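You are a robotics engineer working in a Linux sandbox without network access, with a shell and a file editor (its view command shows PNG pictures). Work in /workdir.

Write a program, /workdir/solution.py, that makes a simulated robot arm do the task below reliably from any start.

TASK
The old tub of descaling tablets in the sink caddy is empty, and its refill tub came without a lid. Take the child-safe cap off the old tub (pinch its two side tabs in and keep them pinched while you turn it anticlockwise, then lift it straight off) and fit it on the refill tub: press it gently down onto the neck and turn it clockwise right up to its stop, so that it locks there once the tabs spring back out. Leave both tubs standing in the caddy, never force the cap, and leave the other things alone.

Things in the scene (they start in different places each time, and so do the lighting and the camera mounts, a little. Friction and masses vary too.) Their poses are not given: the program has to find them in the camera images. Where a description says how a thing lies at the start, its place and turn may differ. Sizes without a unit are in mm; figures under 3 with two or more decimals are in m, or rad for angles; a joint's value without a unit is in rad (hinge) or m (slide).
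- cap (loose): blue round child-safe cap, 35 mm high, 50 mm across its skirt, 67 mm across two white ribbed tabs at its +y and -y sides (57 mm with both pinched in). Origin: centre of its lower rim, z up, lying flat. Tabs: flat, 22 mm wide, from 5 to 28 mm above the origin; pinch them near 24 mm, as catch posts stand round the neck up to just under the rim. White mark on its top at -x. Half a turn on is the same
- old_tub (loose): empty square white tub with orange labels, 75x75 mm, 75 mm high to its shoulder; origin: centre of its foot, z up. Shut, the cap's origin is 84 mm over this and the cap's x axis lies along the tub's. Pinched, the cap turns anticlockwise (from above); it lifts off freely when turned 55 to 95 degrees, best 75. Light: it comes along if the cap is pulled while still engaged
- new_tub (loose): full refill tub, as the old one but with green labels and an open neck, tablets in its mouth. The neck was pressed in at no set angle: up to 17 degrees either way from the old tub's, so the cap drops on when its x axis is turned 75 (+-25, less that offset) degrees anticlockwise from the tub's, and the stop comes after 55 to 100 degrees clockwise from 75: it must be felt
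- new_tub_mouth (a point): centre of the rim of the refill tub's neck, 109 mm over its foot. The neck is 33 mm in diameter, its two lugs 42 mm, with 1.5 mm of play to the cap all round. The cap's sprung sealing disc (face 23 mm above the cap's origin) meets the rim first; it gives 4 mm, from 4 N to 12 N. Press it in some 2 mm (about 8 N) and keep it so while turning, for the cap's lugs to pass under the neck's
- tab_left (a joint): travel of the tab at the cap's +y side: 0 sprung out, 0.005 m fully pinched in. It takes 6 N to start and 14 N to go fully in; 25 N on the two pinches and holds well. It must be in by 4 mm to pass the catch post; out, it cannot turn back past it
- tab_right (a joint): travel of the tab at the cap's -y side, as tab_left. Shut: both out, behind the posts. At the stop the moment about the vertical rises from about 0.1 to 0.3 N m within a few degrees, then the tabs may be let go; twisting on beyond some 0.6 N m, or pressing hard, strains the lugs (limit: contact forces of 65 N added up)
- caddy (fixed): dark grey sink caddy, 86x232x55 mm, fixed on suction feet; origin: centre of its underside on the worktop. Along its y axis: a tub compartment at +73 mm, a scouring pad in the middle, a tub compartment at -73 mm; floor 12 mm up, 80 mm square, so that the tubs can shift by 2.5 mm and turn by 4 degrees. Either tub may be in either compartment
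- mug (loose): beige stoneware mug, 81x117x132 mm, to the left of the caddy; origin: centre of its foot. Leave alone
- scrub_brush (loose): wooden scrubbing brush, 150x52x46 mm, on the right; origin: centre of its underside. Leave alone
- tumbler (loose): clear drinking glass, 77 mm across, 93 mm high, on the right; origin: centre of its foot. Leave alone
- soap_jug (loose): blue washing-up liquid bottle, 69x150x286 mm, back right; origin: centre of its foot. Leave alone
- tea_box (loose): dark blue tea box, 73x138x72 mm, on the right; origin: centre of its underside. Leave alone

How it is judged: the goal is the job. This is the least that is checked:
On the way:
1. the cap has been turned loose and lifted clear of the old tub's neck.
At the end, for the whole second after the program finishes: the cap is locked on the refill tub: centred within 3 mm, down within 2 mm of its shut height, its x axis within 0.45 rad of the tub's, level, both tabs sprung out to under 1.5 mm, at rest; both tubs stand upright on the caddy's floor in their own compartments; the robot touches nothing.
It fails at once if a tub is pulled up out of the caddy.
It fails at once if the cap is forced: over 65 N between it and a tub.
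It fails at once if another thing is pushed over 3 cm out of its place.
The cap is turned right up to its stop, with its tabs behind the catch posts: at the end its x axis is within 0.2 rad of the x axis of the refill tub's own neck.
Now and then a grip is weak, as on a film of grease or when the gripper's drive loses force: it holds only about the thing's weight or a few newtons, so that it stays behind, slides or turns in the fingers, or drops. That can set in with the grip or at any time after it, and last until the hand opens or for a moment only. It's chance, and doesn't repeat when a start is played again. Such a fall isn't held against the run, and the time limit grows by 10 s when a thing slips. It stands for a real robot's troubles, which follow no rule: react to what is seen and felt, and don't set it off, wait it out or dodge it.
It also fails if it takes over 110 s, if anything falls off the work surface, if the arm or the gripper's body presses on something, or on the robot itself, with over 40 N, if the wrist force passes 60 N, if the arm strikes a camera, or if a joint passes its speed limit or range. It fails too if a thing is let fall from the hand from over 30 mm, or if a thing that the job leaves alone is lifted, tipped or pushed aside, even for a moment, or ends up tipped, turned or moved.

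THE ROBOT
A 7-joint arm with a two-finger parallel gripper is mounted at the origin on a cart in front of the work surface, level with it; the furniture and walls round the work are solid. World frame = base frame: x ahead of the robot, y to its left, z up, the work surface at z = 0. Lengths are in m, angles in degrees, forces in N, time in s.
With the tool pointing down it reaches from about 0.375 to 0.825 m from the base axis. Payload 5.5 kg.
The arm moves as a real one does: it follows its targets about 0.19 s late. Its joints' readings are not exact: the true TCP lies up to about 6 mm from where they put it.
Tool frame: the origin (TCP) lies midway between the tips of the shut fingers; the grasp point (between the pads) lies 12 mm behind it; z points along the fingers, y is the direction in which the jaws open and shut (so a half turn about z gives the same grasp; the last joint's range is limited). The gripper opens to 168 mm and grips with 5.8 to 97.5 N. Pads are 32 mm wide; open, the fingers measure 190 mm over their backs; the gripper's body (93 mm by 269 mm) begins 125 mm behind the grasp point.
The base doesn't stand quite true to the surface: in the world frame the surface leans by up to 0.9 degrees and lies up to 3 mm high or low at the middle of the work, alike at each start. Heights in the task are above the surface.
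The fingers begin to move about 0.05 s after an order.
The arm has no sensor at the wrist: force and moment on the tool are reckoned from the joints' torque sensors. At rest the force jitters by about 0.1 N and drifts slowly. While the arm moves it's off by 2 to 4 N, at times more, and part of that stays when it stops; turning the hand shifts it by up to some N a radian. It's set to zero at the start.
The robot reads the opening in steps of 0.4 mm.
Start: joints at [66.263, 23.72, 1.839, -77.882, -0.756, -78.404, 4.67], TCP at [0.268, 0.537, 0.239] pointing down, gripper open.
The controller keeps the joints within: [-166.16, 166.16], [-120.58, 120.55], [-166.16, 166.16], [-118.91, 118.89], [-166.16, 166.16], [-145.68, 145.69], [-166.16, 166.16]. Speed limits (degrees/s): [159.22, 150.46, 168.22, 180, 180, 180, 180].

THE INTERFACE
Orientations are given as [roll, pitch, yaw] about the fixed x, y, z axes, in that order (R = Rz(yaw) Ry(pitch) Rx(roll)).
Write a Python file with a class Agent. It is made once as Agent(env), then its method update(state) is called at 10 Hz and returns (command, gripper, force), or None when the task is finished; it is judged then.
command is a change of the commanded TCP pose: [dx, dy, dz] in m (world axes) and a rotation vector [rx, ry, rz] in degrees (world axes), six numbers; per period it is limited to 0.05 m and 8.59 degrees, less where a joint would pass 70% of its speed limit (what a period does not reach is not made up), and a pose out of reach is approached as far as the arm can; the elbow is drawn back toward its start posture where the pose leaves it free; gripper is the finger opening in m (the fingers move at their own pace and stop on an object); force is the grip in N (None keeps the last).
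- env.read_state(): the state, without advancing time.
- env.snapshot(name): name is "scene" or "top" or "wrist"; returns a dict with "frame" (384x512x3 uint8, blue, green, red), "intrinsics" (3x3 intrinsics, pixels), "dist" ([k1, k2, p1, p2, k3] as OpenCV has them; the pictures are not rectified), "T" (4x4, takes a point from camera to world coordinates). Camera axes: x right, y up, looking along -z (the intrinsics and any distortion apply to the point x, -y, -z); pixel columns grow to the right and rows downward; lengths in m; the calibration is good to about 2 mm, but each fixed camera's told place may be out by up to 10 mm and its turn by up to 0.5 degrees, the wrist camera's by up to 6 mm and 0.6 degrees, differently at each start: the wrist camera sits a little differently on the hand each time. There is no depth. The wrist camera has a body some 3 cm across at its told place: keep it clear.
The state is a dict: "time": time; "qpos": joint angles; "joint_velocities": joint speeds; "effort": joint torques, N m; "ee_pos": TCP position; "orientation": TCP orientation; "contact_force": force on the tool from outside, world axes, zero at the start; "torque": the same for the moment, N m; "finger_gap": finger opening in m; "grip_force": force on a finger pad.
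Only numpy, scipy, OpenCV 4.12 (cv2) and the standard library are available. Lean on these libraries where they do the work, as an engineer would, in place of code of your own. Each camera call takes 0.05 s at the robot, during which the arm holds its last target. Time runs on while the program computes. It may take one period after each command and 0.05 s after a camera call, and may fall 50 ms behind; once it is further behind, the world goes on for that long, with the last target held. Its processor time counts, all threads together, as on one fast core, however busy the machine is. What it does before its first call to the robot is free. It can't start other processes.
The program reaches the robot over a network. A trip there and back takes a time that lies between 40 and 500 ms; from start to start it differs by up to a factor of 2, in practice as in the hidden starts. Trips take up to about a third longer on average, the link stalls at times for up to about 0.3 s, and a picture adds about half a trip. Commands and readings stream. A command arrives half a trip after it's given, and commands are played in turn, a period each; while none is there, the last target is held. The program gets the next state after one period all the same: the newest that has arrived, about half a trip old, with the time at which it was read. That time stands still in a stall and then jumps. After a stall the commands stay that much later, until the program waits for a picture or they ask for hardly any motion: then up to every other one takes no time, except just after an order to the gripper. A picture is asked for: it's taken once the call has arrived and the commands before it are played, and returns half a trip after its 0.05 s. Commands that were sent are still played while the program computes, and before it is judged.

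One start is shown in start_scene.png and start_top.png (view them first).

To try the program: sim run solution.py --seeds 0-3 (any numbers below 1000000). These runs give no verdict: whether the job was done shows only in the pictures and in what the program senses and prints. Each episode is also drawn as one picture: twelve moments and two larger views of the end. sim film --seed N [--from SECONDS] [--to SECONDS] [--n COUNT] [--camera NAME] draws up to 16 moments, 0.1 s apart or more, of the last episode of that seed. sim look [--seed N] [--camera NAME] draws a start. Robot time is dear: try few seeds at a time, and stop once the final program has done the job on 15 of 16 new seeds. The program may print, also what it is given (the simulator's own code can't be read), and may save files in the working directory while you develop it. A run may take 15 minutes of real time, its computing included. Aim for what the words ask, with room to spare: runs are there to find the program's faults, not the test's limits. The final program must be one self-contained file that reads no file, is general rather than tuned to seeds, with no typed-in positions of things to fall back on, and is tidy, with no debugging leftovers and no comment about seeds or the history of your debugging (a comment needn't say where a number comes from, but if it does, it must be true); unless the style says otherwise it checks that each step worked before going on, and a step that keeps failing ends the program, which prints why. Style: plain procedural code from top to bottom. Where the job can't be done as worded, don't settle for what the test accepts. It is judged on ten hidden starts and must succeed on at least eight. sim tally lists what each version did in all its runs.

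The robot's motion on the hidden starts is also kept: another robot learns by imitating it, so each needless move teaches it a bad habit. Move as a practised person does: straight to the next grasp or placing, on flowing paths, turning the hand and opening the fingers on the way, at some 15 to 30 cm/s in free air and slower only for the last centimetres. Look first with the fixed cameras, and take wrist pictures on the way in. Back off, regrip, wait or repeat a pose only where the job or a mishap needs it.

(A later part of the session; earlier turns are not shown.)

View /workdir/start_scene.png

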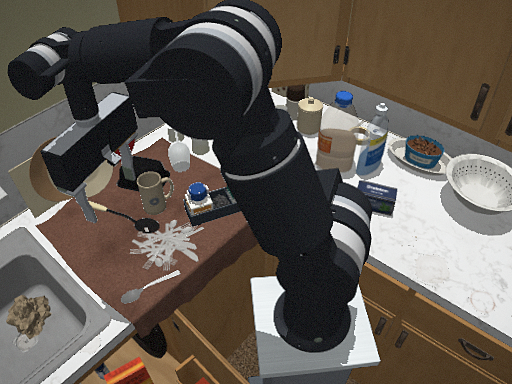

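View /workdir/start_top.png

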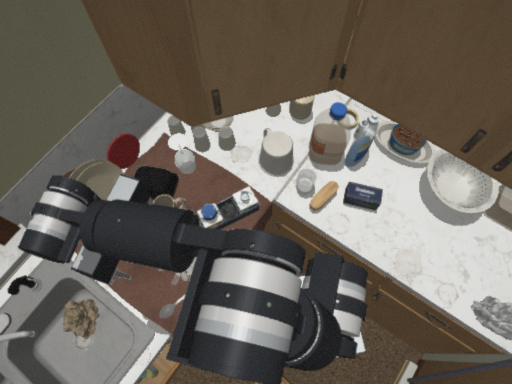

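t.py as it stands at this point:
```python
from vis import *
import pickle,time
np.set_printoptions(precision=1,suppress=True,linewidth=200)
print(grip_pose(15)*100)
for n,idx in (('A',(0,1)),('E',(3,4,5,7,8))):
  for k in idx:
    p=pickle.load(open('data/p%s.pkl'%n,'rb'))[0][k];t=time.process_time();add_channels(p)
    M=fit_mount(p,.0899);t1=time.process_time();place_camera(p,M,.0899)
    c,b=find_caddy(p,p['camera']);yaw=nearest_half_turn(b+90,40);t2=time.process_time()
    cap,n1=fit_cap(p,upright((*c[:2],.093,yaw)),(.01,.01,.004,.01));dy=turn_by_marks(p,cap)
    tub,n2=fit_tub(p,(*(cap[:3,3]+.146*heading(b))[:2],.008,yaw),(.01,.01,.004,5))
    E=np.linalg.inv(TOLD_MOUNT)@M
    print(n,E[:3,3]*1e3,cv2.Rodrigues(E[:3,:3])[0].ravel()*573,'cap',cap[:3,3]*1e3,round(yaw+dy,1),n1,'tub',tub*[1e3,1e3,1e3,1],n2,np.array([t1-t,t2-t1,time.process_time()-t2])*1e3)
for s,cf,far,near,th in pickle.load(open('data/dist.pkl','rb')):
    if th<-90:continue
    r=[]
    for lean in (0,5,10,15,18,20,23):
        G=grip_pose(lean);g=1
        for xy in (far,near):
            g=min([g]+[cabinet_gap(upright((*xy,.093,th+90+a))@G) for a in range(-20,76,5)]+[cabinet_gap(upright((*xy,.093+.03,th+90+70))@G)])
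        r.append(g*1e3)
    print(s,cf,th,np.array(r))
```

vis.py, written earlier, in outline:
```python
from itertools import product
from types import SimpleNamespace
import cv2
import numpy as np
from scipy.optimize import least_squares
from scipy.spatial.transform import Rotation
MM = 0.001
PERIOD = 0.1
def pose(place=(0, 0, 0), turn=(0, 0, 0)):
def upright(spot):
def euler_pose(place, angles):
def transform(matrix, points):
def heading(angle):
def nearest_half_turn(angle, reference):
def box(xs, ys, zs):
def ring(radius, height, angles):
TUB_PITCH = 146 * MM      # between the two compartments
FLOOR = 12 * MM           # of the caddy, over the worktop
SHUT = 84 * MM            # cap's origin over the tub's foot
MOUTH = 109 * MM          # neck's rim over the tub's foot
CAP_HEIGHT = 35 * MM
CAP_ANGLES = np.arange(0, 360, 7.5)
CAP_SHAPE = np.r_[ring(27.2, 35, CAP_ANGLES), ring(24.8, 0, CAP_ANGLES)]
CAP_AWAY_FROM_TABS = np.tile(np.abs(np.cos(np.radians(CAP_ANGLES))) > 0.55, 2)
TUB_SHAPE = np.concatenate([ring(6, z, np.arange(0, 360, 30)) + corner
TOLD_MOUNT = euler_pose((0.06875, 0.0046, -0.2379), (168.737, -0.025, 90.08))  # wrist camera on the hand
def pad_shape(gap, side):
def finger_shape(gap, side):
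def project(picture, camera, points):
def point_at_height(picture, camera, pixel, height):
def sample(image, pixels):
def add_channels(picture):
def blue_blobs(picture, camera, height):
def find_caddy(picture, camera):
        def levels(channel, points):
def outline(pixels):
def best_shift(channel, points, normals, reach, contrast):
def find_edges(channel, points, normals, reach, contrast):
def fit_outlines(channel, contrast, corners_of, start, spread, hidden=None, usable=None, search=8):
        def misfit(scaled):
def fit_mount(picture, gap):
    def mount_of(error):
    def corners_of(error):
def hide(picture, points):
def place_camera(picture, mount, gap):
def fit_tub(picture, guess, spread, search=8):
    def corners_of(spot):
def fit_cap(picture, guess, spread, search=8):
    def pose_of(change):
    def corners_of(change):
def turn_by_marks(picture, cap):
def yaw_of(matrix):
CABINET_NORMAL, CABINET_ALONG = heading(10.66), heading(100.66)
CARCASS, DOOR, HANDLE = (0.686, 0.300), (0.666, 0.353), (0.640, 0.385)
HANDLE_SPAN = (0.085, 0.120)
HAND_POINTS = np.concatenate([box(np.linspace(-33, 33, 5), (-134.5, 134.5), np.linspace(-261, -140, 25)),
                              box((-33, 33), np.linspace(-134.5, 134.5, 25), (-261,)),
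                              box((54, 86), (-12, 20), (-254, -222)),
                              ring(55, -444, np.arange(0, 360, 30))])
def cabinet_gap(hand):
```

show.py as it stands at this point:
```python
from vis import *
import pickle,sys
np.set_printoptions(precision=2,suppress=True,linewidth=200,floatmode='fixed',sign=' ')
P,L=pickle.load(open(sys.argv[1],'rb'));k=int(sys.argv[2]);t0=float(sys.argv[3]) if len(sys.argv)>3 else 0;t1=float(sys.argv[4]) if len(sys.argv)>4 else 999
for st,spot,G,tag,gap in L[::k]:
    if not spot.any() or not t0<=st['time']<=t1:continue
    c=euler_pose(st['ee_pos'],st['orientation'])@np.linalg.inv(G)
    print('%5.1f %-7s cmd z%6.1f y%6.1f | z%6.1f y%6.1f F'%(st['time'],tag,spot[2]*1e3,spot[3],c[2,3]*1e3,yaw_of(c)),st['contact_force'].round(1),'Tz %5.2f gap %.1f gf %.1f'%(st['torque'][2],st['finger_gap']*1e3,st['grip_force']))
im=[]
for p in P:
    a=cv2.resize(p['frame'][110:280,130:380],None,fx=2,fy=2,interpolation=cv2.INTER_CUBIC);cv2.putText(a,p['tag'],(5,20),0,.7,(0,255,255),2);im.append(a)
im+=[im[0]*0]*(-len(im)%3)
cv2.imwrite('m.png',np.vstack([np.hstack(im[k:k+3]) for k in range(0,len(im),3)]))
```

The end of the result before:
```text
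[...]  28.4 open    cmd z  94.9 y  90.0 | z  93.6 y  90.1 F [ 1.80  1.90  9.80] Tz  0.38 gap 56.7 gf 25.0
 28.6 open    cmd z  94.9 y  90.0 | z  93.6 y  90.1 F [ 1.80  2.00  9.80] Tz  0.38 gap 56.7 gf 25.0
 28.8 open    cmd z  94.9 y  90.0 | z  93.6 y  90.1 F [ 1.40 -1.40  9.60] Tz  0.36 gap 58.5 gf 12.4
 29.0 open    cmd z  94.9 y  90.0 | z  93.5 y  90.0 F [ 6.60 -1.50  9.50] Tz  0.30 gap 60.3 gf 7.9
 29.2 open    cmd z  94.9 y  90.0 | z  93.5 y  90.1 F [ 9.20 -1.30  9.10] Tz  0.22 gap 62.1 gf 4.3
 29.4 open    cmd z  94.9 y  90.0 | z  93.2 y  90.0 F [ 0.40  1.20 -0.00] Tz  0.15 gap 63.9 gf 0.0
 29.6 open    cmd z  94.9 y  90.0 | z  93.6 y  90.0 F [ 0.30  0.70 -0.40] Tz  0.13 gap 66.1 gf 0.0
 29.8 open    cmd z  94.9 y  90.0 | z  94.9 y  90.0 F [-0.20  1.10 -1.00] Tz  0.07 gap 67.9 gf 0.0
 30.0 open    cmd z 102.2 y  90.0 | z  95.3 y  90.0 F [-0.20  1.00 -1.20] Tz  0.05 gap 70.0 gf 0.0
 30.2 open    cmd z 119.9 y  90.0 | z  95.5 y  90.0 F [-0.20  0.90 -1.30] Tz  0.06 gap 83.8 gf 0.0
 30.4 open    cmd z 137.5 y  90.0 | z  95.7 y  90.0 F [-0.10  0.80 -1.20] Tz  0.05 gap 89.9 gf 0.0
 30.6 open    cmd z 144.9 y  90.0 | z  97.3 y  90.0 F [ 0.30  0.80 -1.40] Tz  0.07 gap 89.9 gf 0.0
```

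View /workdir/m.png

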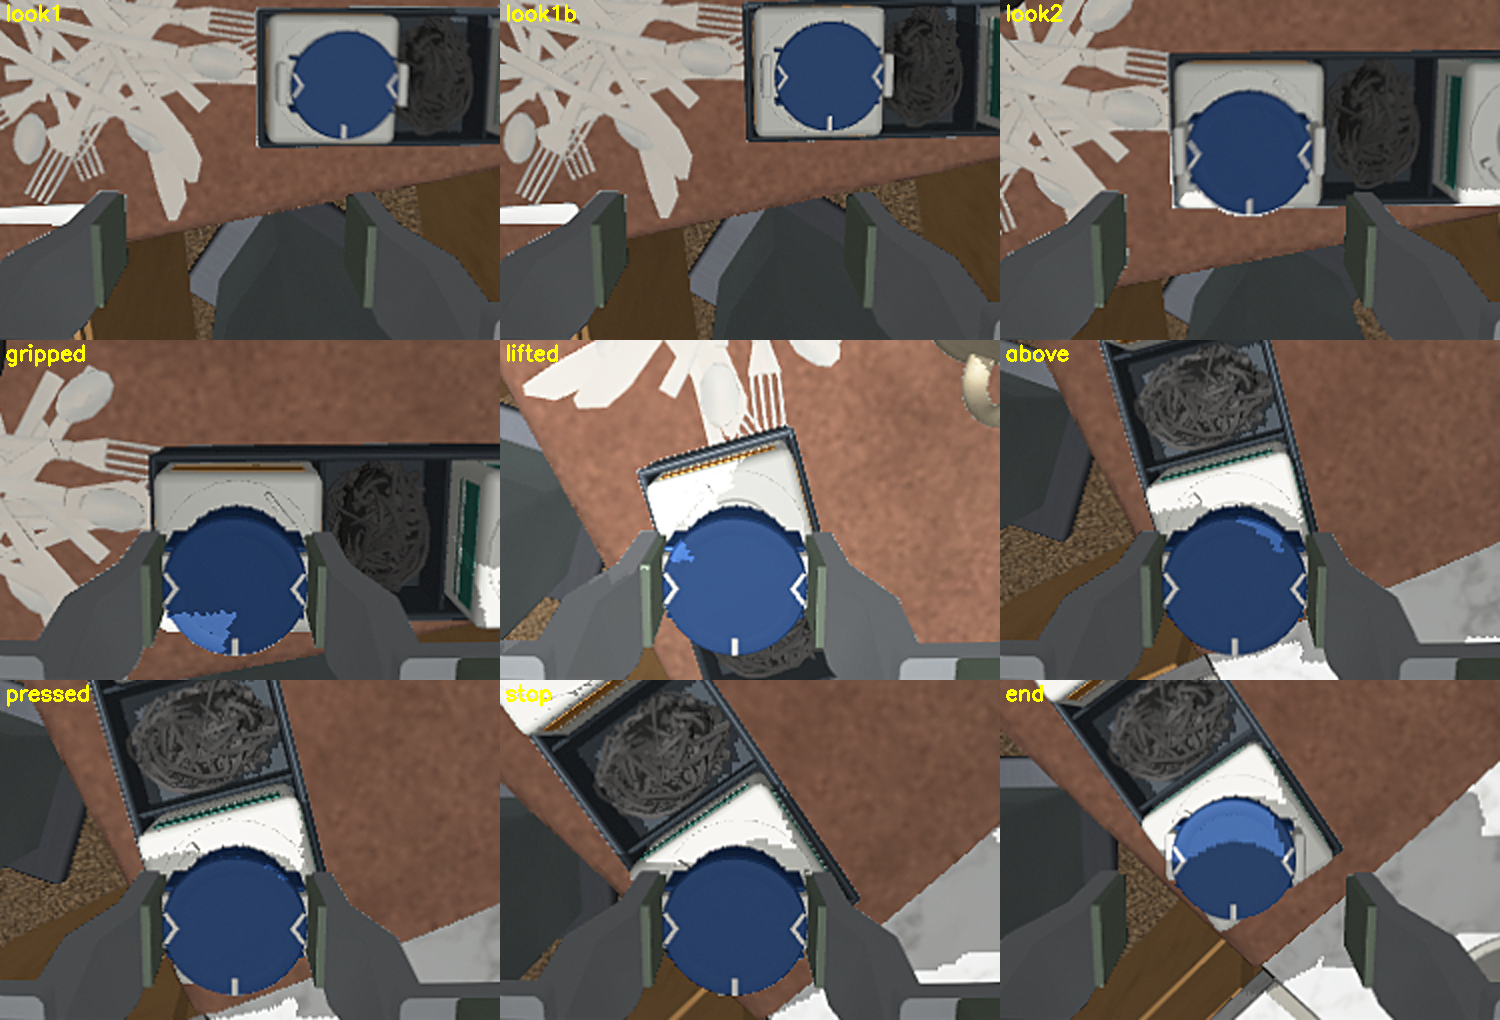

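```bash
cd /workdir; sed -i "s/'Tz %5.2f gap %.1f gf %.1f'%(st\['torque'\]\[2\],/'Tz %5.2f e7 %6.3f gap %.1f gf %.1f'%(st['torque'][2],st['effort'][6],/" show.py; python3 show.py data/ex1.pkl 1 6.8 13.3 | cut -c1-14,36-;  python3 show.py data/ex1.pkl 1 24.4 30 | cut -c1-14,36-; python3 -c "
import pickle,numpy as np
P,L=pickle.load(open('data/pA.pkl','rb'))
print(np.array([[l[0]['joint_velocities'][6],l[0]['effort'][6]] for l in L[30:60]]).round(3).tolist())"
```

```text
  6.8 close    z  93.9 y  34.1 F [ 1.30  1.60 -0.00] Tz  0.06 e7 -0.357 gap 89.5 gf 0.0
  7.0 close    z  93.6 y  34.2 F [ 1.30  1.60  0.20] Tz  0.06 e7 -0.043 gap 74.7 gf 0.0
  7.0 close    z  93.4 y  34.2 F [ 1.40  0.50  8.20] Tz  0.10 e7  0.271 gap 56.7 gf 22.8
  7.2 close    z  93.3 y  34.2 F [ 1.50 -0.90  8.40] Tz  0.12 e7  0.497 gap 56.7 gf 25.0
  7.2 close    z  93.2 y  34.1 F [ 3.20 -0.40  8.40] Tz  0.10 e7  0.726 gap 56.7 gf 25.0
  7.3 close    z  93.0 y  34.1 F [ 3.00 -1.20  8.80] Tz  0.19 e7  0.743 gap 56.7 gf 25.0
  7.5 close    z  92.9 y  34.1 F [ 2.90 -0.70  9.30] Tz  0.17 e7  0.811 gap 56.7 gf 25.0
  7.5 turn     z  92.7 y  34.1 F [ 3.00 -0.70  9.70] Tz  0.19 e7  0.745 gap 56.7 gf 25.0
  8.4 turn     z  92.0 y  34.1 F [  3.50   0.40  11.10] Tz  0.19 e7  0.720 gap 56.7 gf 25.0
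  8.5 turn     z  92.0 y  34.1 F [  3.50   0.40  11.10] Tz  0.18 e7  0.724 gap 56.7 gf 25.0
  8.6 turn     z  92.0 y  34.1 F [  3.50   0.40  11.10] Tz  0.20 e7  0.818 gap 56.7 gf 25.0
  8.7 turn     z  92.0 y  34.1 F [  3.60   0.40  11.10] Tz  0.20 e7  0.746 gap 56.7 gf 25.0
  8.8 turn     z  92.0 y  34.1 F [  3.60   0.40  11.10] Tz  0.20 e7  0.736 gap 56.7 gf 25.0
  8.9 turn     z  92.0 y  34.1 F [  3.10   0.40  11.10] Tz  0.17 e7 -0.205 gap 56.7 gf 25.0
  9.0 turn     z  92.0 y  34.6 F [  3.10   0.90  10.90] Tz  0.15 e7 -0.496 gap 56.7 gf 25.0
  9.1 turn     z  91.9 y  35.6 F [  2.50   1.10  11.10] Tz  0.15 e7 -0.575 gap 56.7 gf 25.0
  9.2 turn     z  91.9 y  37.2 F [  1.90   1.30  10.80] Tz  0.12 e7 -0.605 gap 56.7 gf 25.0
  9.3 turn     z  91.9 y  39.8 F [  0.90   1.00  11.30] Tz  0.05 e7 -0.638 gap 56.7 gf 25.0
  9.4 turn     z  91.9 y  42.9 F [  1.00   0.30  11.40] Tz  0.15 e7 -0.584 gap 56.7 gf 25.0
  9.5 turn     z  91.9 y  46.5 F [  1.30   0.60  11.40] Tz  0.21 e7 -0.489 gap 56.7 gf 25.0
  9.6 turn     z  91.9 y  50.3 F [  1.80   1.40  10.70] Tz  0.30 e7 -0.385 gap 56.7 gf 25.0
  9.7 turn     z  91.9 y  55.2 F [  2.20   1.10  11.90] Tz  0.41 e7 -0.296 gap 56.7 gf 25.0
  9.8 turn     z  91.9 y  60.1 F [  1.90   1.40  11.10] Tz  0.37 e7 -0.426 gap 56.7 gf 25.0
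  9.9 turn     z  91.9 y  65.2 F [  1.40   1.40  10.80] Tz  0.32 e7 -0.423 gap 56.7 gf 25.0
 10.0 turn     z  91.9 y  70.5 F [  0.80   0.80  10.50] Tz  0.19 e7 -0.530 gap 56.7 gf 25.0
 10.1 turn     z  91.9 y  75.8 F [  0.90   0.80  10.60] Tz  0.23 e7 -0.390 gap 56.7 gf 25.0
 10.2 turn     z  91.9 y  80.9 F [-0.40  0.00 11.00] Tz -0.07 e7 -0.741 gap 56.7 gf 25.0
 10.3 turn     z  91.9 y  85.9 F [  0.30   0.20  10.90] Tz  0.08 e7 -0.589 gap 56.7 gf 25.0
 10.4 turn     z  91.9 y  90.6 F [  0.40   0.80  11.20] Tz  0.17 e7 -0.455 gap 56.7 gf 25.0
 10.5 turn     z  91.9 y  94.9 F [-0.00  1.30 10.90] Tz  0.17 e7 -0.402 gap 56.7 gf 25.0
 10.6 turn     z  91.9 y  98.8 F [  0.30   2.20  10.80] Tz  0.36 e7 -0.213 gap 56.7 gf 25.0
 10.7 turn     z  91.9 y 102.1 F [  1.50   2.30  11.40] Tz  0.56 e7 -0.055 gap 56.7 gf 25.0
 10.8 turn     z  91.9 y 104.7 F [  0.80   2.50  10.90] Tz  0.51 e7  0.038 gap 56.7 gf 25.0
 10.9 turn     z  91.9 y 106.7 F [  0.60   1.80  11.00] Tz  0.38 e7 -0.042 gap 56.7 gf 25.0
 11.0 turn     z  91.9 y 108.0 F [  0.30   2.20  11.00] Tz  0.42 e7 -0.073 gap 56.7 gf 25.0
 11.1 turn     z  91.9 y 108.6 F [  0.60   2.40  11.40] Tz  0.49 e7  0.013 gap 56.7 gf 25.0
 11.2 lift     z  91.9 y 108.9 F [  0.40   5.00  11.20] Tz  0.55 e7  0.043 gap 56.7 gf 25.0
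 11.3 lift     z  92.1 y 109.1 F [  0.50   5.80  10.40] Tz  0.57 e7 -0.001 gap 56.7 gf 25.0
 11.4 lift     z  92.2 y 109.1 F [ 1.60  5.60  9.90] Tz  0.59 e7  0.033 gap 56.7 gf 25.0
 11.5 lift     z  92.4 y 109.1 F [ 2.10  4.80  9.00] Tz  0.58 e7  0.015 gap 56.7 gf 25.0
 11.6 lift     z  92.6 y 109.1 F [ 1.00  3.80  8.70] Tz  0.56 e7  0.063 gap 56.7 gf 25.0
 11.7 lift     z  92.6 y 109.1 F [ 1.20  4.00  8.60] Tz  0.56 e7  0.012 gap 56.7 gf 25.0
 11.8 lift     z  92.7 y 109.1 F [-0.50  2.60  8.30] Tz  0.52 e7 -0.009 gap 56.7 gf 25.0
 11.9 lift     z  93.2 y 109.1 F [-0.70  0.80  6.80] Tz  0.44 e7 -0.077 gap 56.7 gf 25.0
 12.0 lift     z  94.3 y 109.1 F [ 0.50  1.80  4.40] Tz  0.37 e7 -0.212 gap 56.3 gf 25.0
 12.1 lift     z  96.3 y 109.1 F [ 1.10  1.70 -4.10] Tz  0.39 e7 -0.152 gap 56.3 gf 24.8
 12.2 lifted   z 100.6 y 109.1 F [ 0.60  3.10 -5.00] Tz  0.47 e7 -0.039 gap 56.3 gf 25.0
 13.0 lifted   z 126.0 y 109.1 F [ 1.20  1.50 -2.60] Tz  0.38 e7 -0.179 gap 56.3 gf 25.0
 13.1 lifted   z 126.1 y 109.1 F [ 1.10  1.50 -2.50] Tz  0.38 e7 -0.178 gap 56.3 gf 25.0
 13.2 lifted   z 126.1 y 109.1 F [ 1.10  1.50 -2.50] Tz  0.38 e7 -0.148 gap 56.3 gf 25.0
 13.3 lifted   z 126.1 y 109.1 F [ 1.00  1.40 -2.50] Tz  0.37 e7 -0.068 gap 56.3 gf 25.0
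 24.4 down     z  96.6 y 110.0 F [ 0.80  0.40  3.40] Tz  0.29 e7 -0.200 gap 56.3 gf 25.0
 24.5 down     z  96.4 y 110.0 F [ 0.90 -0.00  3.60] Tz  0.29 e7 -0.241 gap 56.3 gf 25.0
 24.6 down     z  96.2 y 110.0 F [ 1.30 -1.30  4.10] Tz  0.24 e7 -0.321 gap 56.3 gf 25.0
 24.7 down     z  96.0 y 110.0 F [ 1.00 -1.00  4.30] Tz  0.23 e7 -0.305 gap 56.3 gf 25.0
 24.8 down     z  95.9 y 110.0 F [ 0.80 -0.80  4.70] Tz  0.20 e7 -0.288 gap 56.3 gf 25.0
 24.9 down     z  95.8 y 110.0 F [ 0.70 -0.70  4.90] Tz  0.19 e7 -0.416 gap 56.3 gf 25.0
 25.0 down     z  95.7 y 110.0 F [ 0.60 -0.60  5.20] Tz  0.19 e7 -0.243 gap 56.3 gf 25.0
 25.1 cw       z  95.5 y 110.0 F [ 0.60 -0.30  5.30] Tz  0.21 e7 -0.296 gap 56.3 gf 25.0
 25.9 cw       z  95.4 y 110.0 F [ 0.80 -1.20  5.50] Tz  0.20 e7 -0.272 gap 56.3 gf 25.0
 26.0 cw       z  95.4 y 110.0 F [ 0.80 -1.20  5.50] Tz  0.20 e7 -0.332 gap 56.3 gf 25.0
 26.1 cw       z  95.5 y 110.0 F [ 0.80 -1.10  5.50] Tz  0.21 e7 -0.255 gap 56.3 gf 25.0
 26.2 cw       z  95.4 y 110.0 F [ 0.80 -1.20  5.50] Tz  0.20 e7 -0.299 gap 56.3 gf 25.0
 26.3 cw       z  95.4 y 110.0 F [ 0.80 -1.20  5.50] Tz  0.20 e7 -0.096 gap 56.3 gf 25.0
 26.4 cw       z  95.4 y 109.6 F [ 2.30 -1.50  6.10] Tz  0.19 e7  0.880 gap 56.3 gf 25.0
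 26.5 cw       z  94.8 y 108.3 F [ 3.10 -1.00  7.70] Tz  0.17 e7  0.841 gap 56.3 gf 25.0
 26.6 cw       z  94.3 y 106.6 F [ 4.90  1.00  8.90] Tz  0.29 e7  0.866 gap 56.7 gf 25.0
 26.7 cw       z  93.9 y 104.5 F [ 4.20  2.00  9.80] Tz  0.40 e7  1.035 gap 56.7 gf 25.0
 26.8 cw       z  93.8 y 102.7 F [  3.20   1.40  10.20] Tz  0.50 e7  1.188 gap 56.7 gf 25.0
 26.9 cw       z  93.7 y 100.6 F [  2.80   0.60  10.40] Tz  0.46 e7  1.071 gap 56.7 gf 25.0
 27.0 cw       z  93.7 y  98.6 F [ 1.80  0.40  9.80] Tz  0.25 e7  0.895 gap 56.7 gf 25.0
 27.1 cw       z  93.7 y  96.6 F [ 2.00  0.40  9.40] Tz  0.30 e7  0.919 gap 56.7 gf 25.0
 27.2 cw       z  93.7 y  94.6 F [ 1.80  0.50  9.90] Tz  0.27 e7  0.841 gap 56.7 gf 25.0
 27.3 cw       z  93.7 y  92.6 F [ 1.70  1.30  9.80] Tz  0.36 e7  0.831 gap 56.7 gf 25.0
 27.4 open     z  93.6 y  91.1 F [ 1.30  2.00  9.70] Tz  0.32 e7  0.743 gap 56.7 gf 25.0
 28.2 open     z  93.6 y  90.1 F [ 1.80  2.00  9.80] Tz  0.38 e7  0.913 gap 56.7 gf 25.0
 28.3 open     z  93.6 y  90.1 F [ 1.80  1.90  9.90] Tz  0.37 e7  1.001 gap 56.7 gf 25.0
 28.4 open     z  93.6 y  90.1 F [ 1.80  1.90  9.80] Tz  0.38 e7  0.879 gap 56.7 gf 25.0
 28.5 open     z  93.6 y  90.1 F [ 1.80  2.00  9.80] Tz  0.38 e7  0.879 gap 56.7 gf 25.0
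 28.6 open     z  93.6 y  90.1 F [ 1.80  2.00  9.80] Tz  0.38 e7  0.869 gap 56.7 gf 25.0
 28.7 open     z  93.6 y  90.1 F [ 1.30  2.10  9.50] Tz  0.36 e7  0.916 gap 57.4 gf 13.2
 28.8 open     z  93.6 y  90.1 F [ 1.40 -1.40  9.60] Tz  0.36 e7  0.867 gap 58.5 gf 12.4
 28.9 open     z  93.5 y  90.1 F [ 2.80 -2.10  9.70] Tz  0.33 e7  0.888 gap 59.2 gf 10.7
 29.0 open     z  93.5 y  90.0 F [ 6.60 -1.50  9.50] Tz  0.30 e7  0.787 gap 60.3 gf 7.9
 29.1 open     z  93.5 y  90.1 F [ 8.30 -1.20  9.80] Tz  0.28 e7  0.797 gap 61.0 gf 6.3
 29.2 open     z  93.5 y  90.1 F [ 9.20 -1.30  9.10] Tz  0.22 e7  0.755 gap 62.1 gf 4.3
 29.3 open     z  93.4 y  90.1 F [ 7.20 -0.30  6.40] Tz  0.19 e7  0.727 gap 63.2 gf 2.9
 29.4 open     z  93.2 y  90.0 F [ 0.40  1.20 -0.00] Tz  0.15 e7  0.679 gap 63.9 gf 0.0
 29.5 open     z  93.2 y  90.0 F [ 0.30  0.90 -0.30] Tz  0.14 e7  0.774 gap 65.0 gf 0.0
 29.6 open     z  93.6 y  90.0 F [ 0.30  0.70 -0.40] Tz  0.13 e7  0.590 gap 66.1 gf 0.0
 29.7 open     z  94.2 y  90.0 F [ 0.70  1.00 -0.70] Tz  0.12 e7  0.658 gap 67.1 gf 0.0
 29.8 open     z  94.9 y  90.0 F [-0.20  1.10 -1.00] Tz  0.07 e7  0.612 gap 67.9 gf 0.0
 29.9 open     z  95.2 y  90.0 F [-0.10  1.10 -1.20] Tz  0.08 e7  0.639 gap 69.0 gf 0.0
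[[-36.755, -0.707], [-35.749, -0.558], [-32.149, -0.528], [-0.002, -0.585], [-0.029, -0.476], [0.025, -0.591], [-0.019, -0.55], [-2.085, -0.682], [-6.957, -0.654], [-12.961, -0.748], [-18.911, -0.736], [-24.498, -0.723], [-29.586, -0.821], [-33.951, -0.753], [-37.732, -0.755], [-40.773, -0.795], [-43.118, -0.813], [-44.796, -0.659], [-45.797, -0.836], [-46.018, -0.627], [-45.61, -0.579], [-44.502, -0.632], [-42.637, -0.598], [-40.086, -0.571], [-36.808, -0.623], [-32.812, -0.654], [-28.143, -0.592]]
```

```bash
cd /workdir; cat > kin.py <<'E'
import numpy as np,cv2
from scipy.spatial.transform import Rotation as Rot
OFF=np.array([[0,0,.335],[0,0,0],[0,.0998,.472],[0,-.0826,0],[0,0,.4136],[0,0,0],[0,-.0598,.4444]])
def fk(q):
    R=np.eye(3);p=np.zeros(3);Z=[];O=[]
    for i,(a,s) in enumerate(zip((2,1,2,1,2,1,2),(1,1,1,-1,1,-1,1))):
        p=p+R@OFF[i];z=R[:,a]*s;Z.append(z);O.append(p);R=Rot.from_rotvec(z*np.radians(q[i])).as_matrix()@R
    Z=np.array(Z);return p,R,np.c_[np.cross(Z,p-np.array(O)),Z].T
def plot(rows,name='m.png',W=1800,H=130):
    out=[]
    for lab,t,ys in rows:
        im=np.full((H,W,3),255,np.uint8);ys=np.atleast_2d(ys);lo,hi=ys.min(),ys.max()+1e-9
        X=lambda t_:(np.asarray(t_)-t.min())/(t.max()-t.min())*(W-1)
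        for s in range(int(t.min())+1,int(t.max())+1): cv2.line(im,(int(X(s)),0),(int(X(s)),H),(230,230,230)); cv2.putText(im,str(s),(int(X(s)),H-2),0,.35,(120,120,120))
        for y,c in zip(ys,((200,0,0),(0,0,220),(0,150,0),(0,0,0),(200,0,200),(0,160,200),(150,150,0))):
            cv2.polylines(im,[np.c_[X(t),H-5-(y-lo)/(hi-lo)*(H-10)].astype(np.int32)],False,c,1,cv2.LINE_AA)
        cv2.putText(im,'%s [%.2f, %.2f]'%(lab,lo,hi),(3,14),0,.5,(0,0,0));im[-1]=0;out.append(im)
    cv2.imwrite(name,np.vstack(out))
E
cat > t.py <<'E'
from kin import *
import pickle
np.set_printoptions(precision=3,suppress=True,linewidth=200)
for f,o in (('data/ex1.pkl','a.png'),('data/pE.pkl','b.png')):
    P,L=pickle.load(open(f,'rb'));S=[l[0] for l in L];t=np.array([s['time'] for s in S]);g=lambda k:np.array([s[k] for s in S])
    w=np.c_[g('contact_force'),g('torque')];q=g('qpos');v=g('joint_velocities')
    print(fk(q[50])[0],S[50]['ee_pos'])
    tau=np.array([fk(a)[2].T@b for a,b in zip(q,w)])
    print(np.linalg.svd(fk(q[len(q)//2])[2])[2][-1]);print(np.corrcoef(np.diff(tau,axis=0).T))
    plot([('tau%d'%(i+1),t,tau[:,i]) for i in range(7)]+[('e7',t,g('effort')[:,6]),('v1,3,5,7',t,v[:,::2].T),('v2,4,6',t,v[:,1::2].T),('T',t,w[:,3:].T),('F',t,w[:,:3].T)],o)
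E
python3 t.py
```

View /workdir/a.png

View /workdir/b.png

```text
[0.364 0.294 0.104] [0.364 0.294 0.104]
[ 0.567  0.189 -0.699  0.179  0.262 -0.021 -0.23 ]
[[ 1.     0.189  0.979 -0.135  0.88  -0.089 -0.233]
 [ 0.189  1.     0.282 -0.912  0.479 -0.624  0.099]
 [ 0.979  0.282  1.    -0.159  0.896 -0.026 -0.245]
 [-0.135 -0.912 -0.159  1.    -0.453  0.881 -0.26 ]
 [ 0.88   0.479  0.896 -0.453  1.    -0.336  0.137]
 [-0.089 -0.624 -0.026  0.881 -0.336  1.    -0.335]
 [-0.233  0.099 -0.245 -0.26   0.137 -0.335  1.   ]]
[0.476 0.184 0.176] [0.476 0.184 0.176]
[ 0.544  0.215 -0.711  0.171  0.272 -0.022 -0.22 ]
[[ 1.    -0.146  0.987  0.117  0.959  0.075  0.533]
 [-0.146  1.    -0.102 -0.783  0.023 -0.322  0.076]
 [ 0.987 -0.102  1.     0.173  0.951  0.2    0.502]
 [ 0.117 -0.783  0.173  1.    -0.061  0.839 -0.304]
 [ 0.959  0.023  0.951 -0.061  1.    -0.046  0.694]
 [ 0.075 -0.322  0.2    0.839 -0.046  1.    -0.373]
 [ 0.533  0.076  0.502 -0.304  0.694 -0.373  1.   ]]
```

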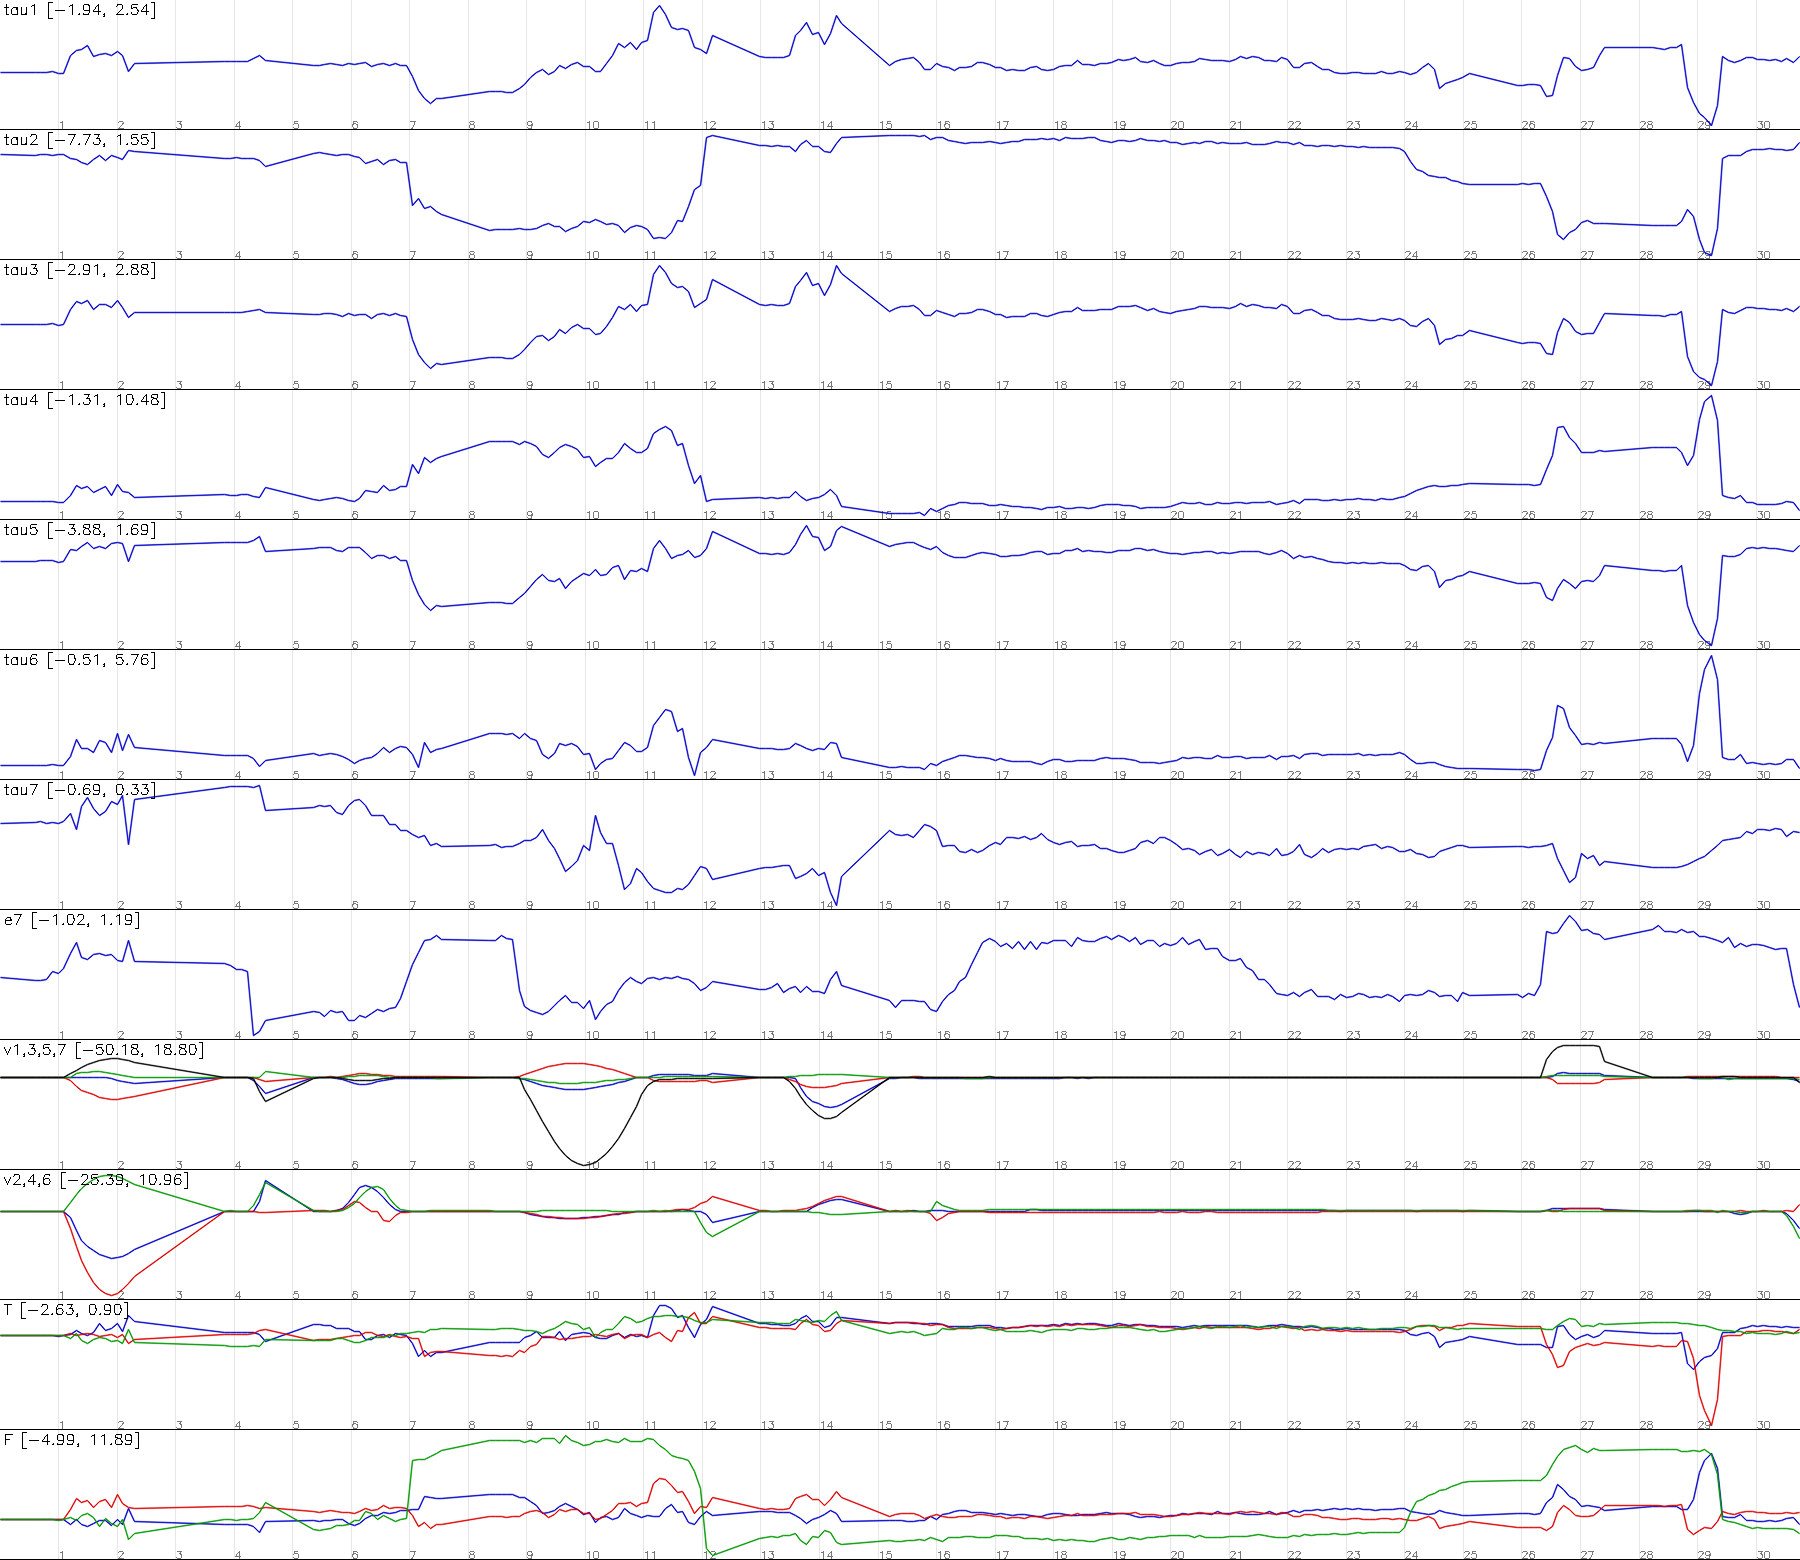

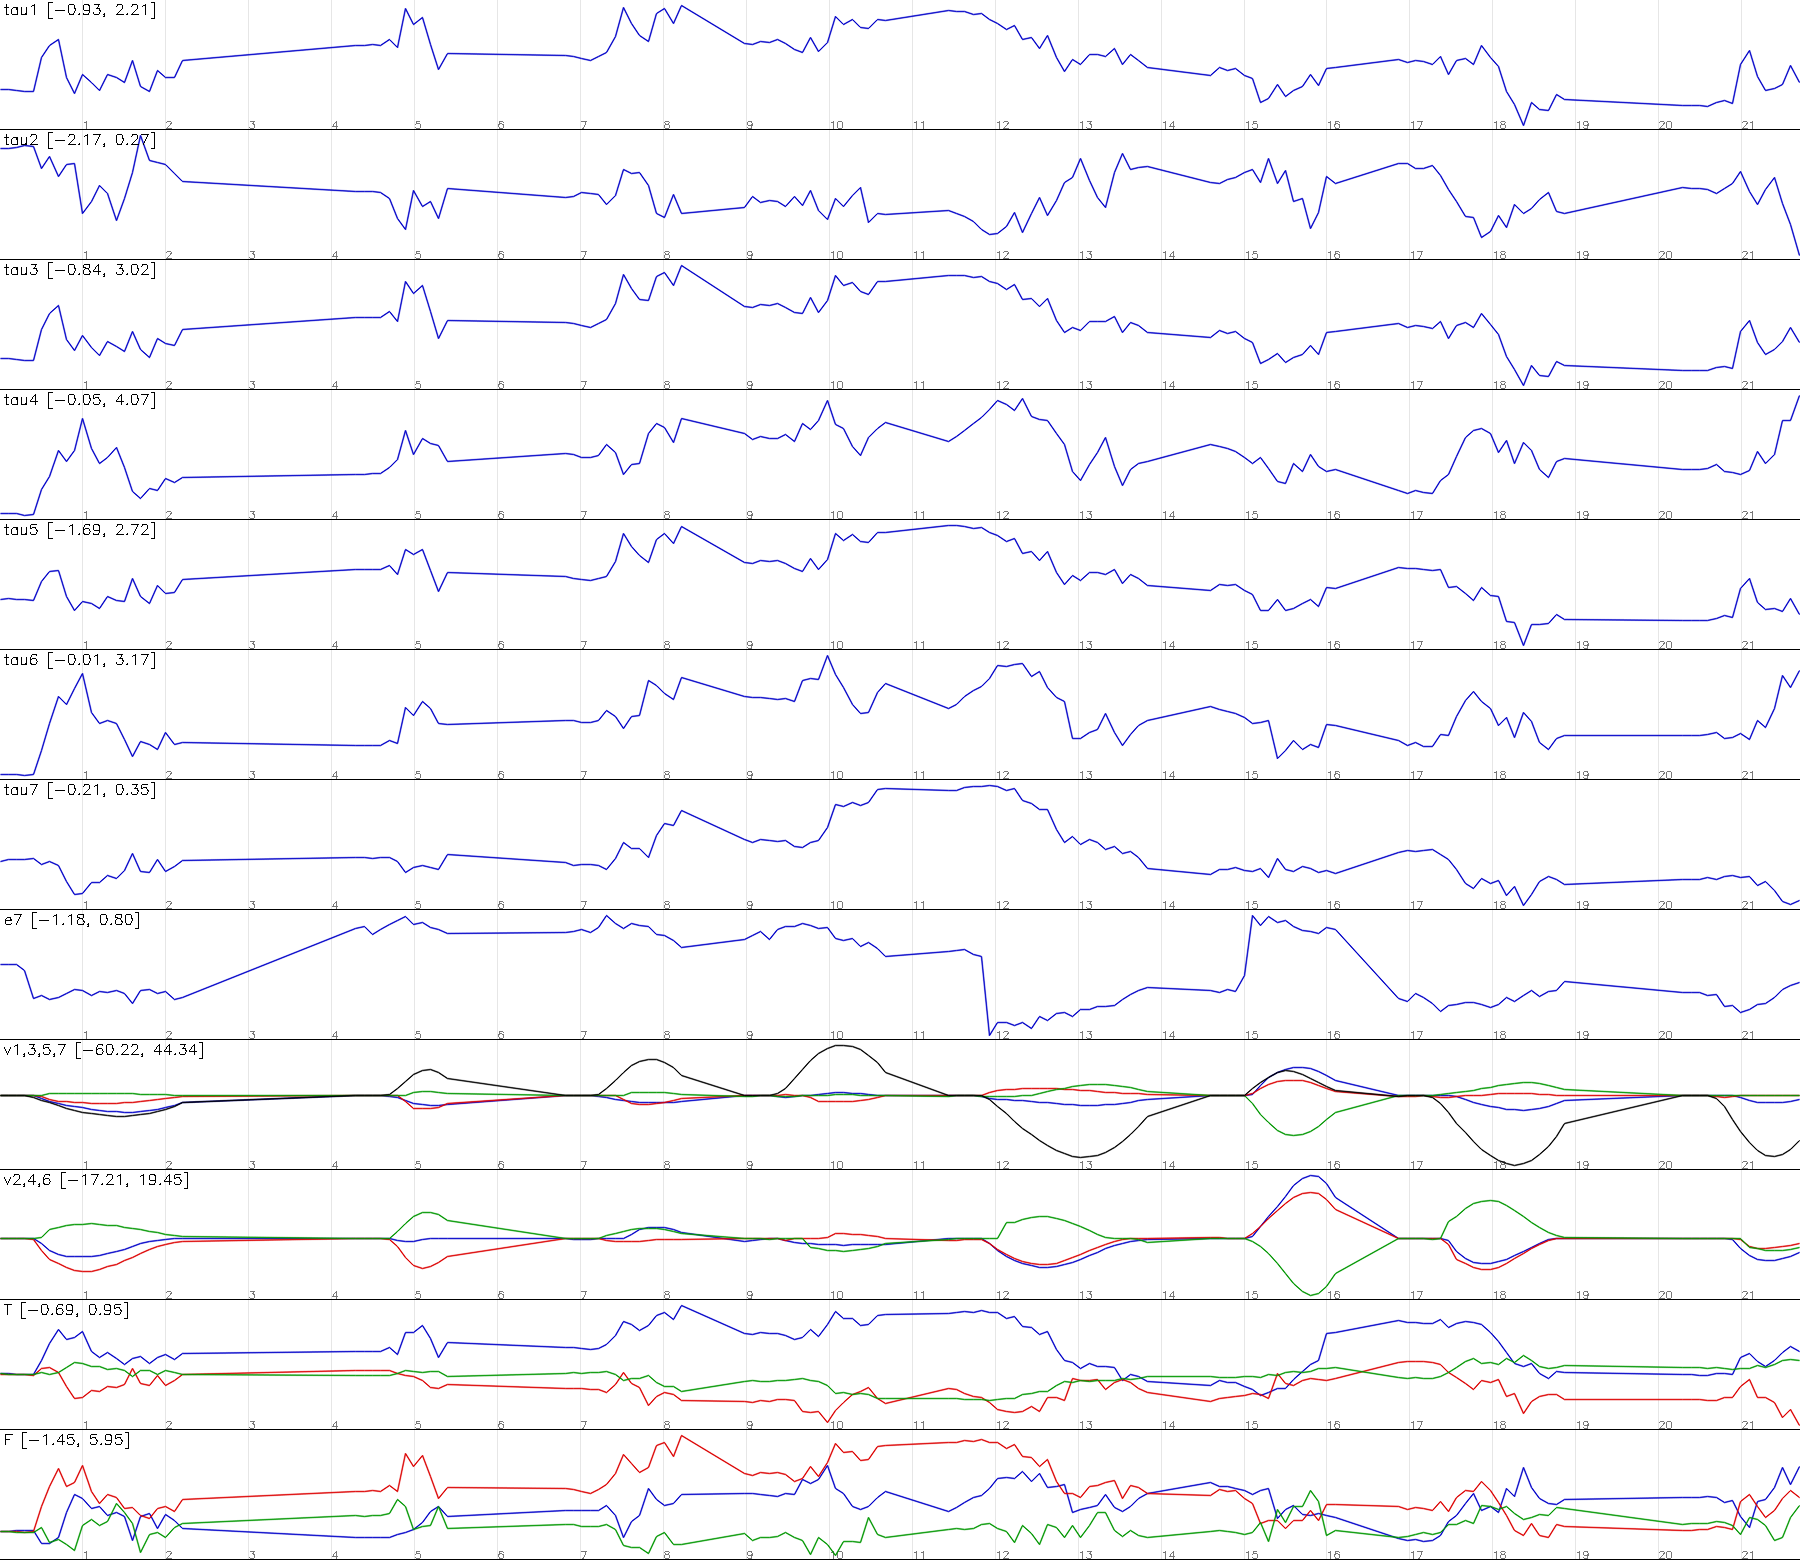

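```bash
cd /workdir; cat > t.py <<'E'
from kin import *
import pickle
np.set_printoptions(precision=3,suppress=True,linewidth=200)
for f,sel in (('ex1',lambda t:(t<6.9)|((t>12.3)&(t<23.8))|(t>29.5)),('pE',lambda t:t>0),('pB',lambda t:t>0),('pC',lambda t:t>0),('pA',lambda t:t>0)):
    P,L=pickle.load(open('data/%s.pkl'%f,'rb'));S=[l[0] for l in L];t=np.array([s['time'] for s in S]);g=lambda k:np.array([s[k] for s in S])[sel(t)]
    R=Rot.from_euler('xyz',g('orientation'),degrees=True)
    for fr in ('world','tool'):
        F,T=g('contact_force'),g('torque')
        if fr=='tool':F,T=R.inv().apply(F),R.inv().apply(T)
        A=np.linalg.lstsq(np.c_[F,np.ones(len(F))],T,rcond=None)[0];r=T-np.c_[F,np.ones(len(F))]@A
        dF,dT=np.diff(F,axis=0),np.diff(T,axis=0);B=np.linalg.lstsq(dF,dT,rcond=None)[0]
        print(f,fr,'T sd',T.std(0),'res',r.std(0),'dT',dT.std(0),'res',(dT-dF@B).std(0));print(np.c_[A.T,B.T])
E
python3 t.py
```

```text
ex1 world T sd [0.128 0.134 0.187] res [0.039 0.087 0.092] dT [0.092 0.063 0.08 ] res [0.028 0.052 0.049]
[[-0.033  0.053 -0.114  0.003  0.01   0.049 -0.141]
 [-0.036  0.002 -0.096  0.01  -0.081  0.027  0.002]
 [ 0.16   0.073 -0.081 -0.166  0.112  0.063 -0.04 ]]
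ex1 tool T sd [0.064 0.165 0.187] res [0.016 0.028 0.024] dT [0.047 0.1   0.079] res [0.015 0.025 0.028]
[[ 0.004 -0.061  0.08  -0.009  0.002 -0.055  0.081]
 [ 0.055 -0.02   0.15  -0.018  0.054  0.001  0.149]
 [-0.088 -0.172 -0.001 -0.007 -0.085 -0.155 -0.003]]
pE world T sd [0.311 0.182 0.14 ] res [0.188 0.055 0.094] dT [0.106 0.099 0.039] res [0.038 0.021 0.031]
[[-0.053  0.15  -0.027  0.071 -0.005  0.142 -0.036]
 [-0.149 -0.006  0.014  0.034 -0.148 -0.006  0.013]
 [ 0.    -0.058  0.025  0.117  0.035 -0.008  0.005]]
pE tool T sd [0.406 0.249 0.136] res [0.166 0.115 0.016] dT [0.111 0.1   0.038] res [0.029 0.022 0.015]
[[-0.014 -0.152 -0.055 -0.007 -0.007 -0.151  0.029]
 [ 0.141 -0.    -0.014  0.003  0.145 -0.     0.043]
 [-0.034 -0.047  0.001  0.003 -0.033 -0.044  0.   ]]
pB world T sd [0.212 0.554 0.172] res [0.155 0.336 0.101] dT [0.119 0.13  0.056] res [0.049 0.067 0.047]
[[ 0.059  0.095 -0.056  0.07  -0.     0.14   0.023]
 [-0.186 -0.043  0.267  0.368 -0.151  0.01  -0.02 ]
 [ 0.012  0.041 -0.077 -0.062 -0.02   0.032 -0.012]]
pB tool T sd [0.347 0.567 0.083] res [0.175 0.345 0.012] dT [0.127 0.128 0.035] res [0.039 0.051 0.013]
[[ 0.028 -0.146  0.085  0.064  0.001 -0.158 -0.033]
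 [ 0.182 -0.127  0.3   -0.627  0.166 -0.007  0.006]
 [ 0.044  0.016 -0.003  0.007  0.042  0.012  0.002]]
pC world T sd [0.172 0.177 0.09 ] res [0.035 0.172 0.028] dT [0.118 0.109 0.047] res [0.024 0.041 0.028]
[[-0.008  0.14   0.048 -0.016 -0.002  0.149  0.039]
 [ 0.022 -0.019  0.004  0.223 -0.144  0.004 -0.038]
 [-0.037  0.048 -0.    -0.047 -0.03   0.046  0.002]]
pC tool T sd [0.195 0.19  0.052] res [0.041 0.185 0.01 ] dT [0.124 0.11  0.027] res [0.025 0.028 0.012]
[[-0.011 -0.165 -0.039  0.021  0.004 -0.159 -0.039]
 [-0.003 -0.041 -0.005 -0.226  0.158  0.001 -0.012]
 [ 0.045  0.014 -0.001  0.005  0.037  0.012  0.001]]
pA world T sd [0.145 0.264 0.045] res [0.018 0.02  0.023] dT [0.113 0.109 0.03 ] res [0.019 0.018 0.015]
[[-0.006  0.164  0.044  0.    -0.001  0.163  0.041]
 [-0.164 -0.003  0.01  -0.006 -0.159  0.006  0.016]
 [-0.021 -0.025  0.014 -0.013 -0.035 -0.021 -0.002]]
pA tool T sd [0.224 0.134 0.045] res [0.02  0.012 0.008] dT [0.113 0.106 0.03 ] res [0.018 0.016 0.009]
[[-0.006 -0.168 -0.044 -0.001 -0.002 -0.165 -0.043]
 [ 0.171  0.001 -0.016 -0.     0.162  0.004 -0.016]
 [ 0.049  0.015 -0.002  0.001  0.042  0.016 -0.001]]
```

```bash
cd /workdir; cat > t.py <<'E'
from vis import *
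import pickle
out=[]
for f,k,tub in (('pA',1,(478.5,306.5,7.9,33.5)),('pA',4,(478.5,306.5,7.9,33.5)),('pA',0,(478.5,306.5,7.9,33.5)),('ex1',2,(448,173,9,34.7)),('pE',4,(458.4,294.9,8.9,25.8)),('pE',10,(458.4,294.9,8.9,25.8)),('pE',7,(458.4,294.9,8.9,25.8)),('pE',11,(458.4,294.9,8.9,25.8))):
    p=add_channels(pickle.load(open('data/%s.pkl'%f,'rb'))[0][k]);place_camera(p,fit_mount(p,.0899),.0899)
    t,n=fit_tub(p,np.array(tub)*[MM,MM,MM,1],(.003,.003,.002,2))
    g=np.mgrid[-450:450:2,-450:450:2].reshape(2,-1).T/1e4;u=project(p,p['camera'],transform(upright(t),np.c_[g,0*g[:,0]+.076])).astype(np.float32).reshape(450,450,2)
    im=cv2.remap(p['frame'],u[...,0],u[...,1],cv2.INTER_CUBIC);cv2.line(im,(225,0),(225,449),(0,0,255));out.append(im)
cv2.imwrite('m.png',np.vstack([np.hstack(out[:4]),np.hstack(out[4:])]))
E
python3 t.py
```

View /workdir/m.png

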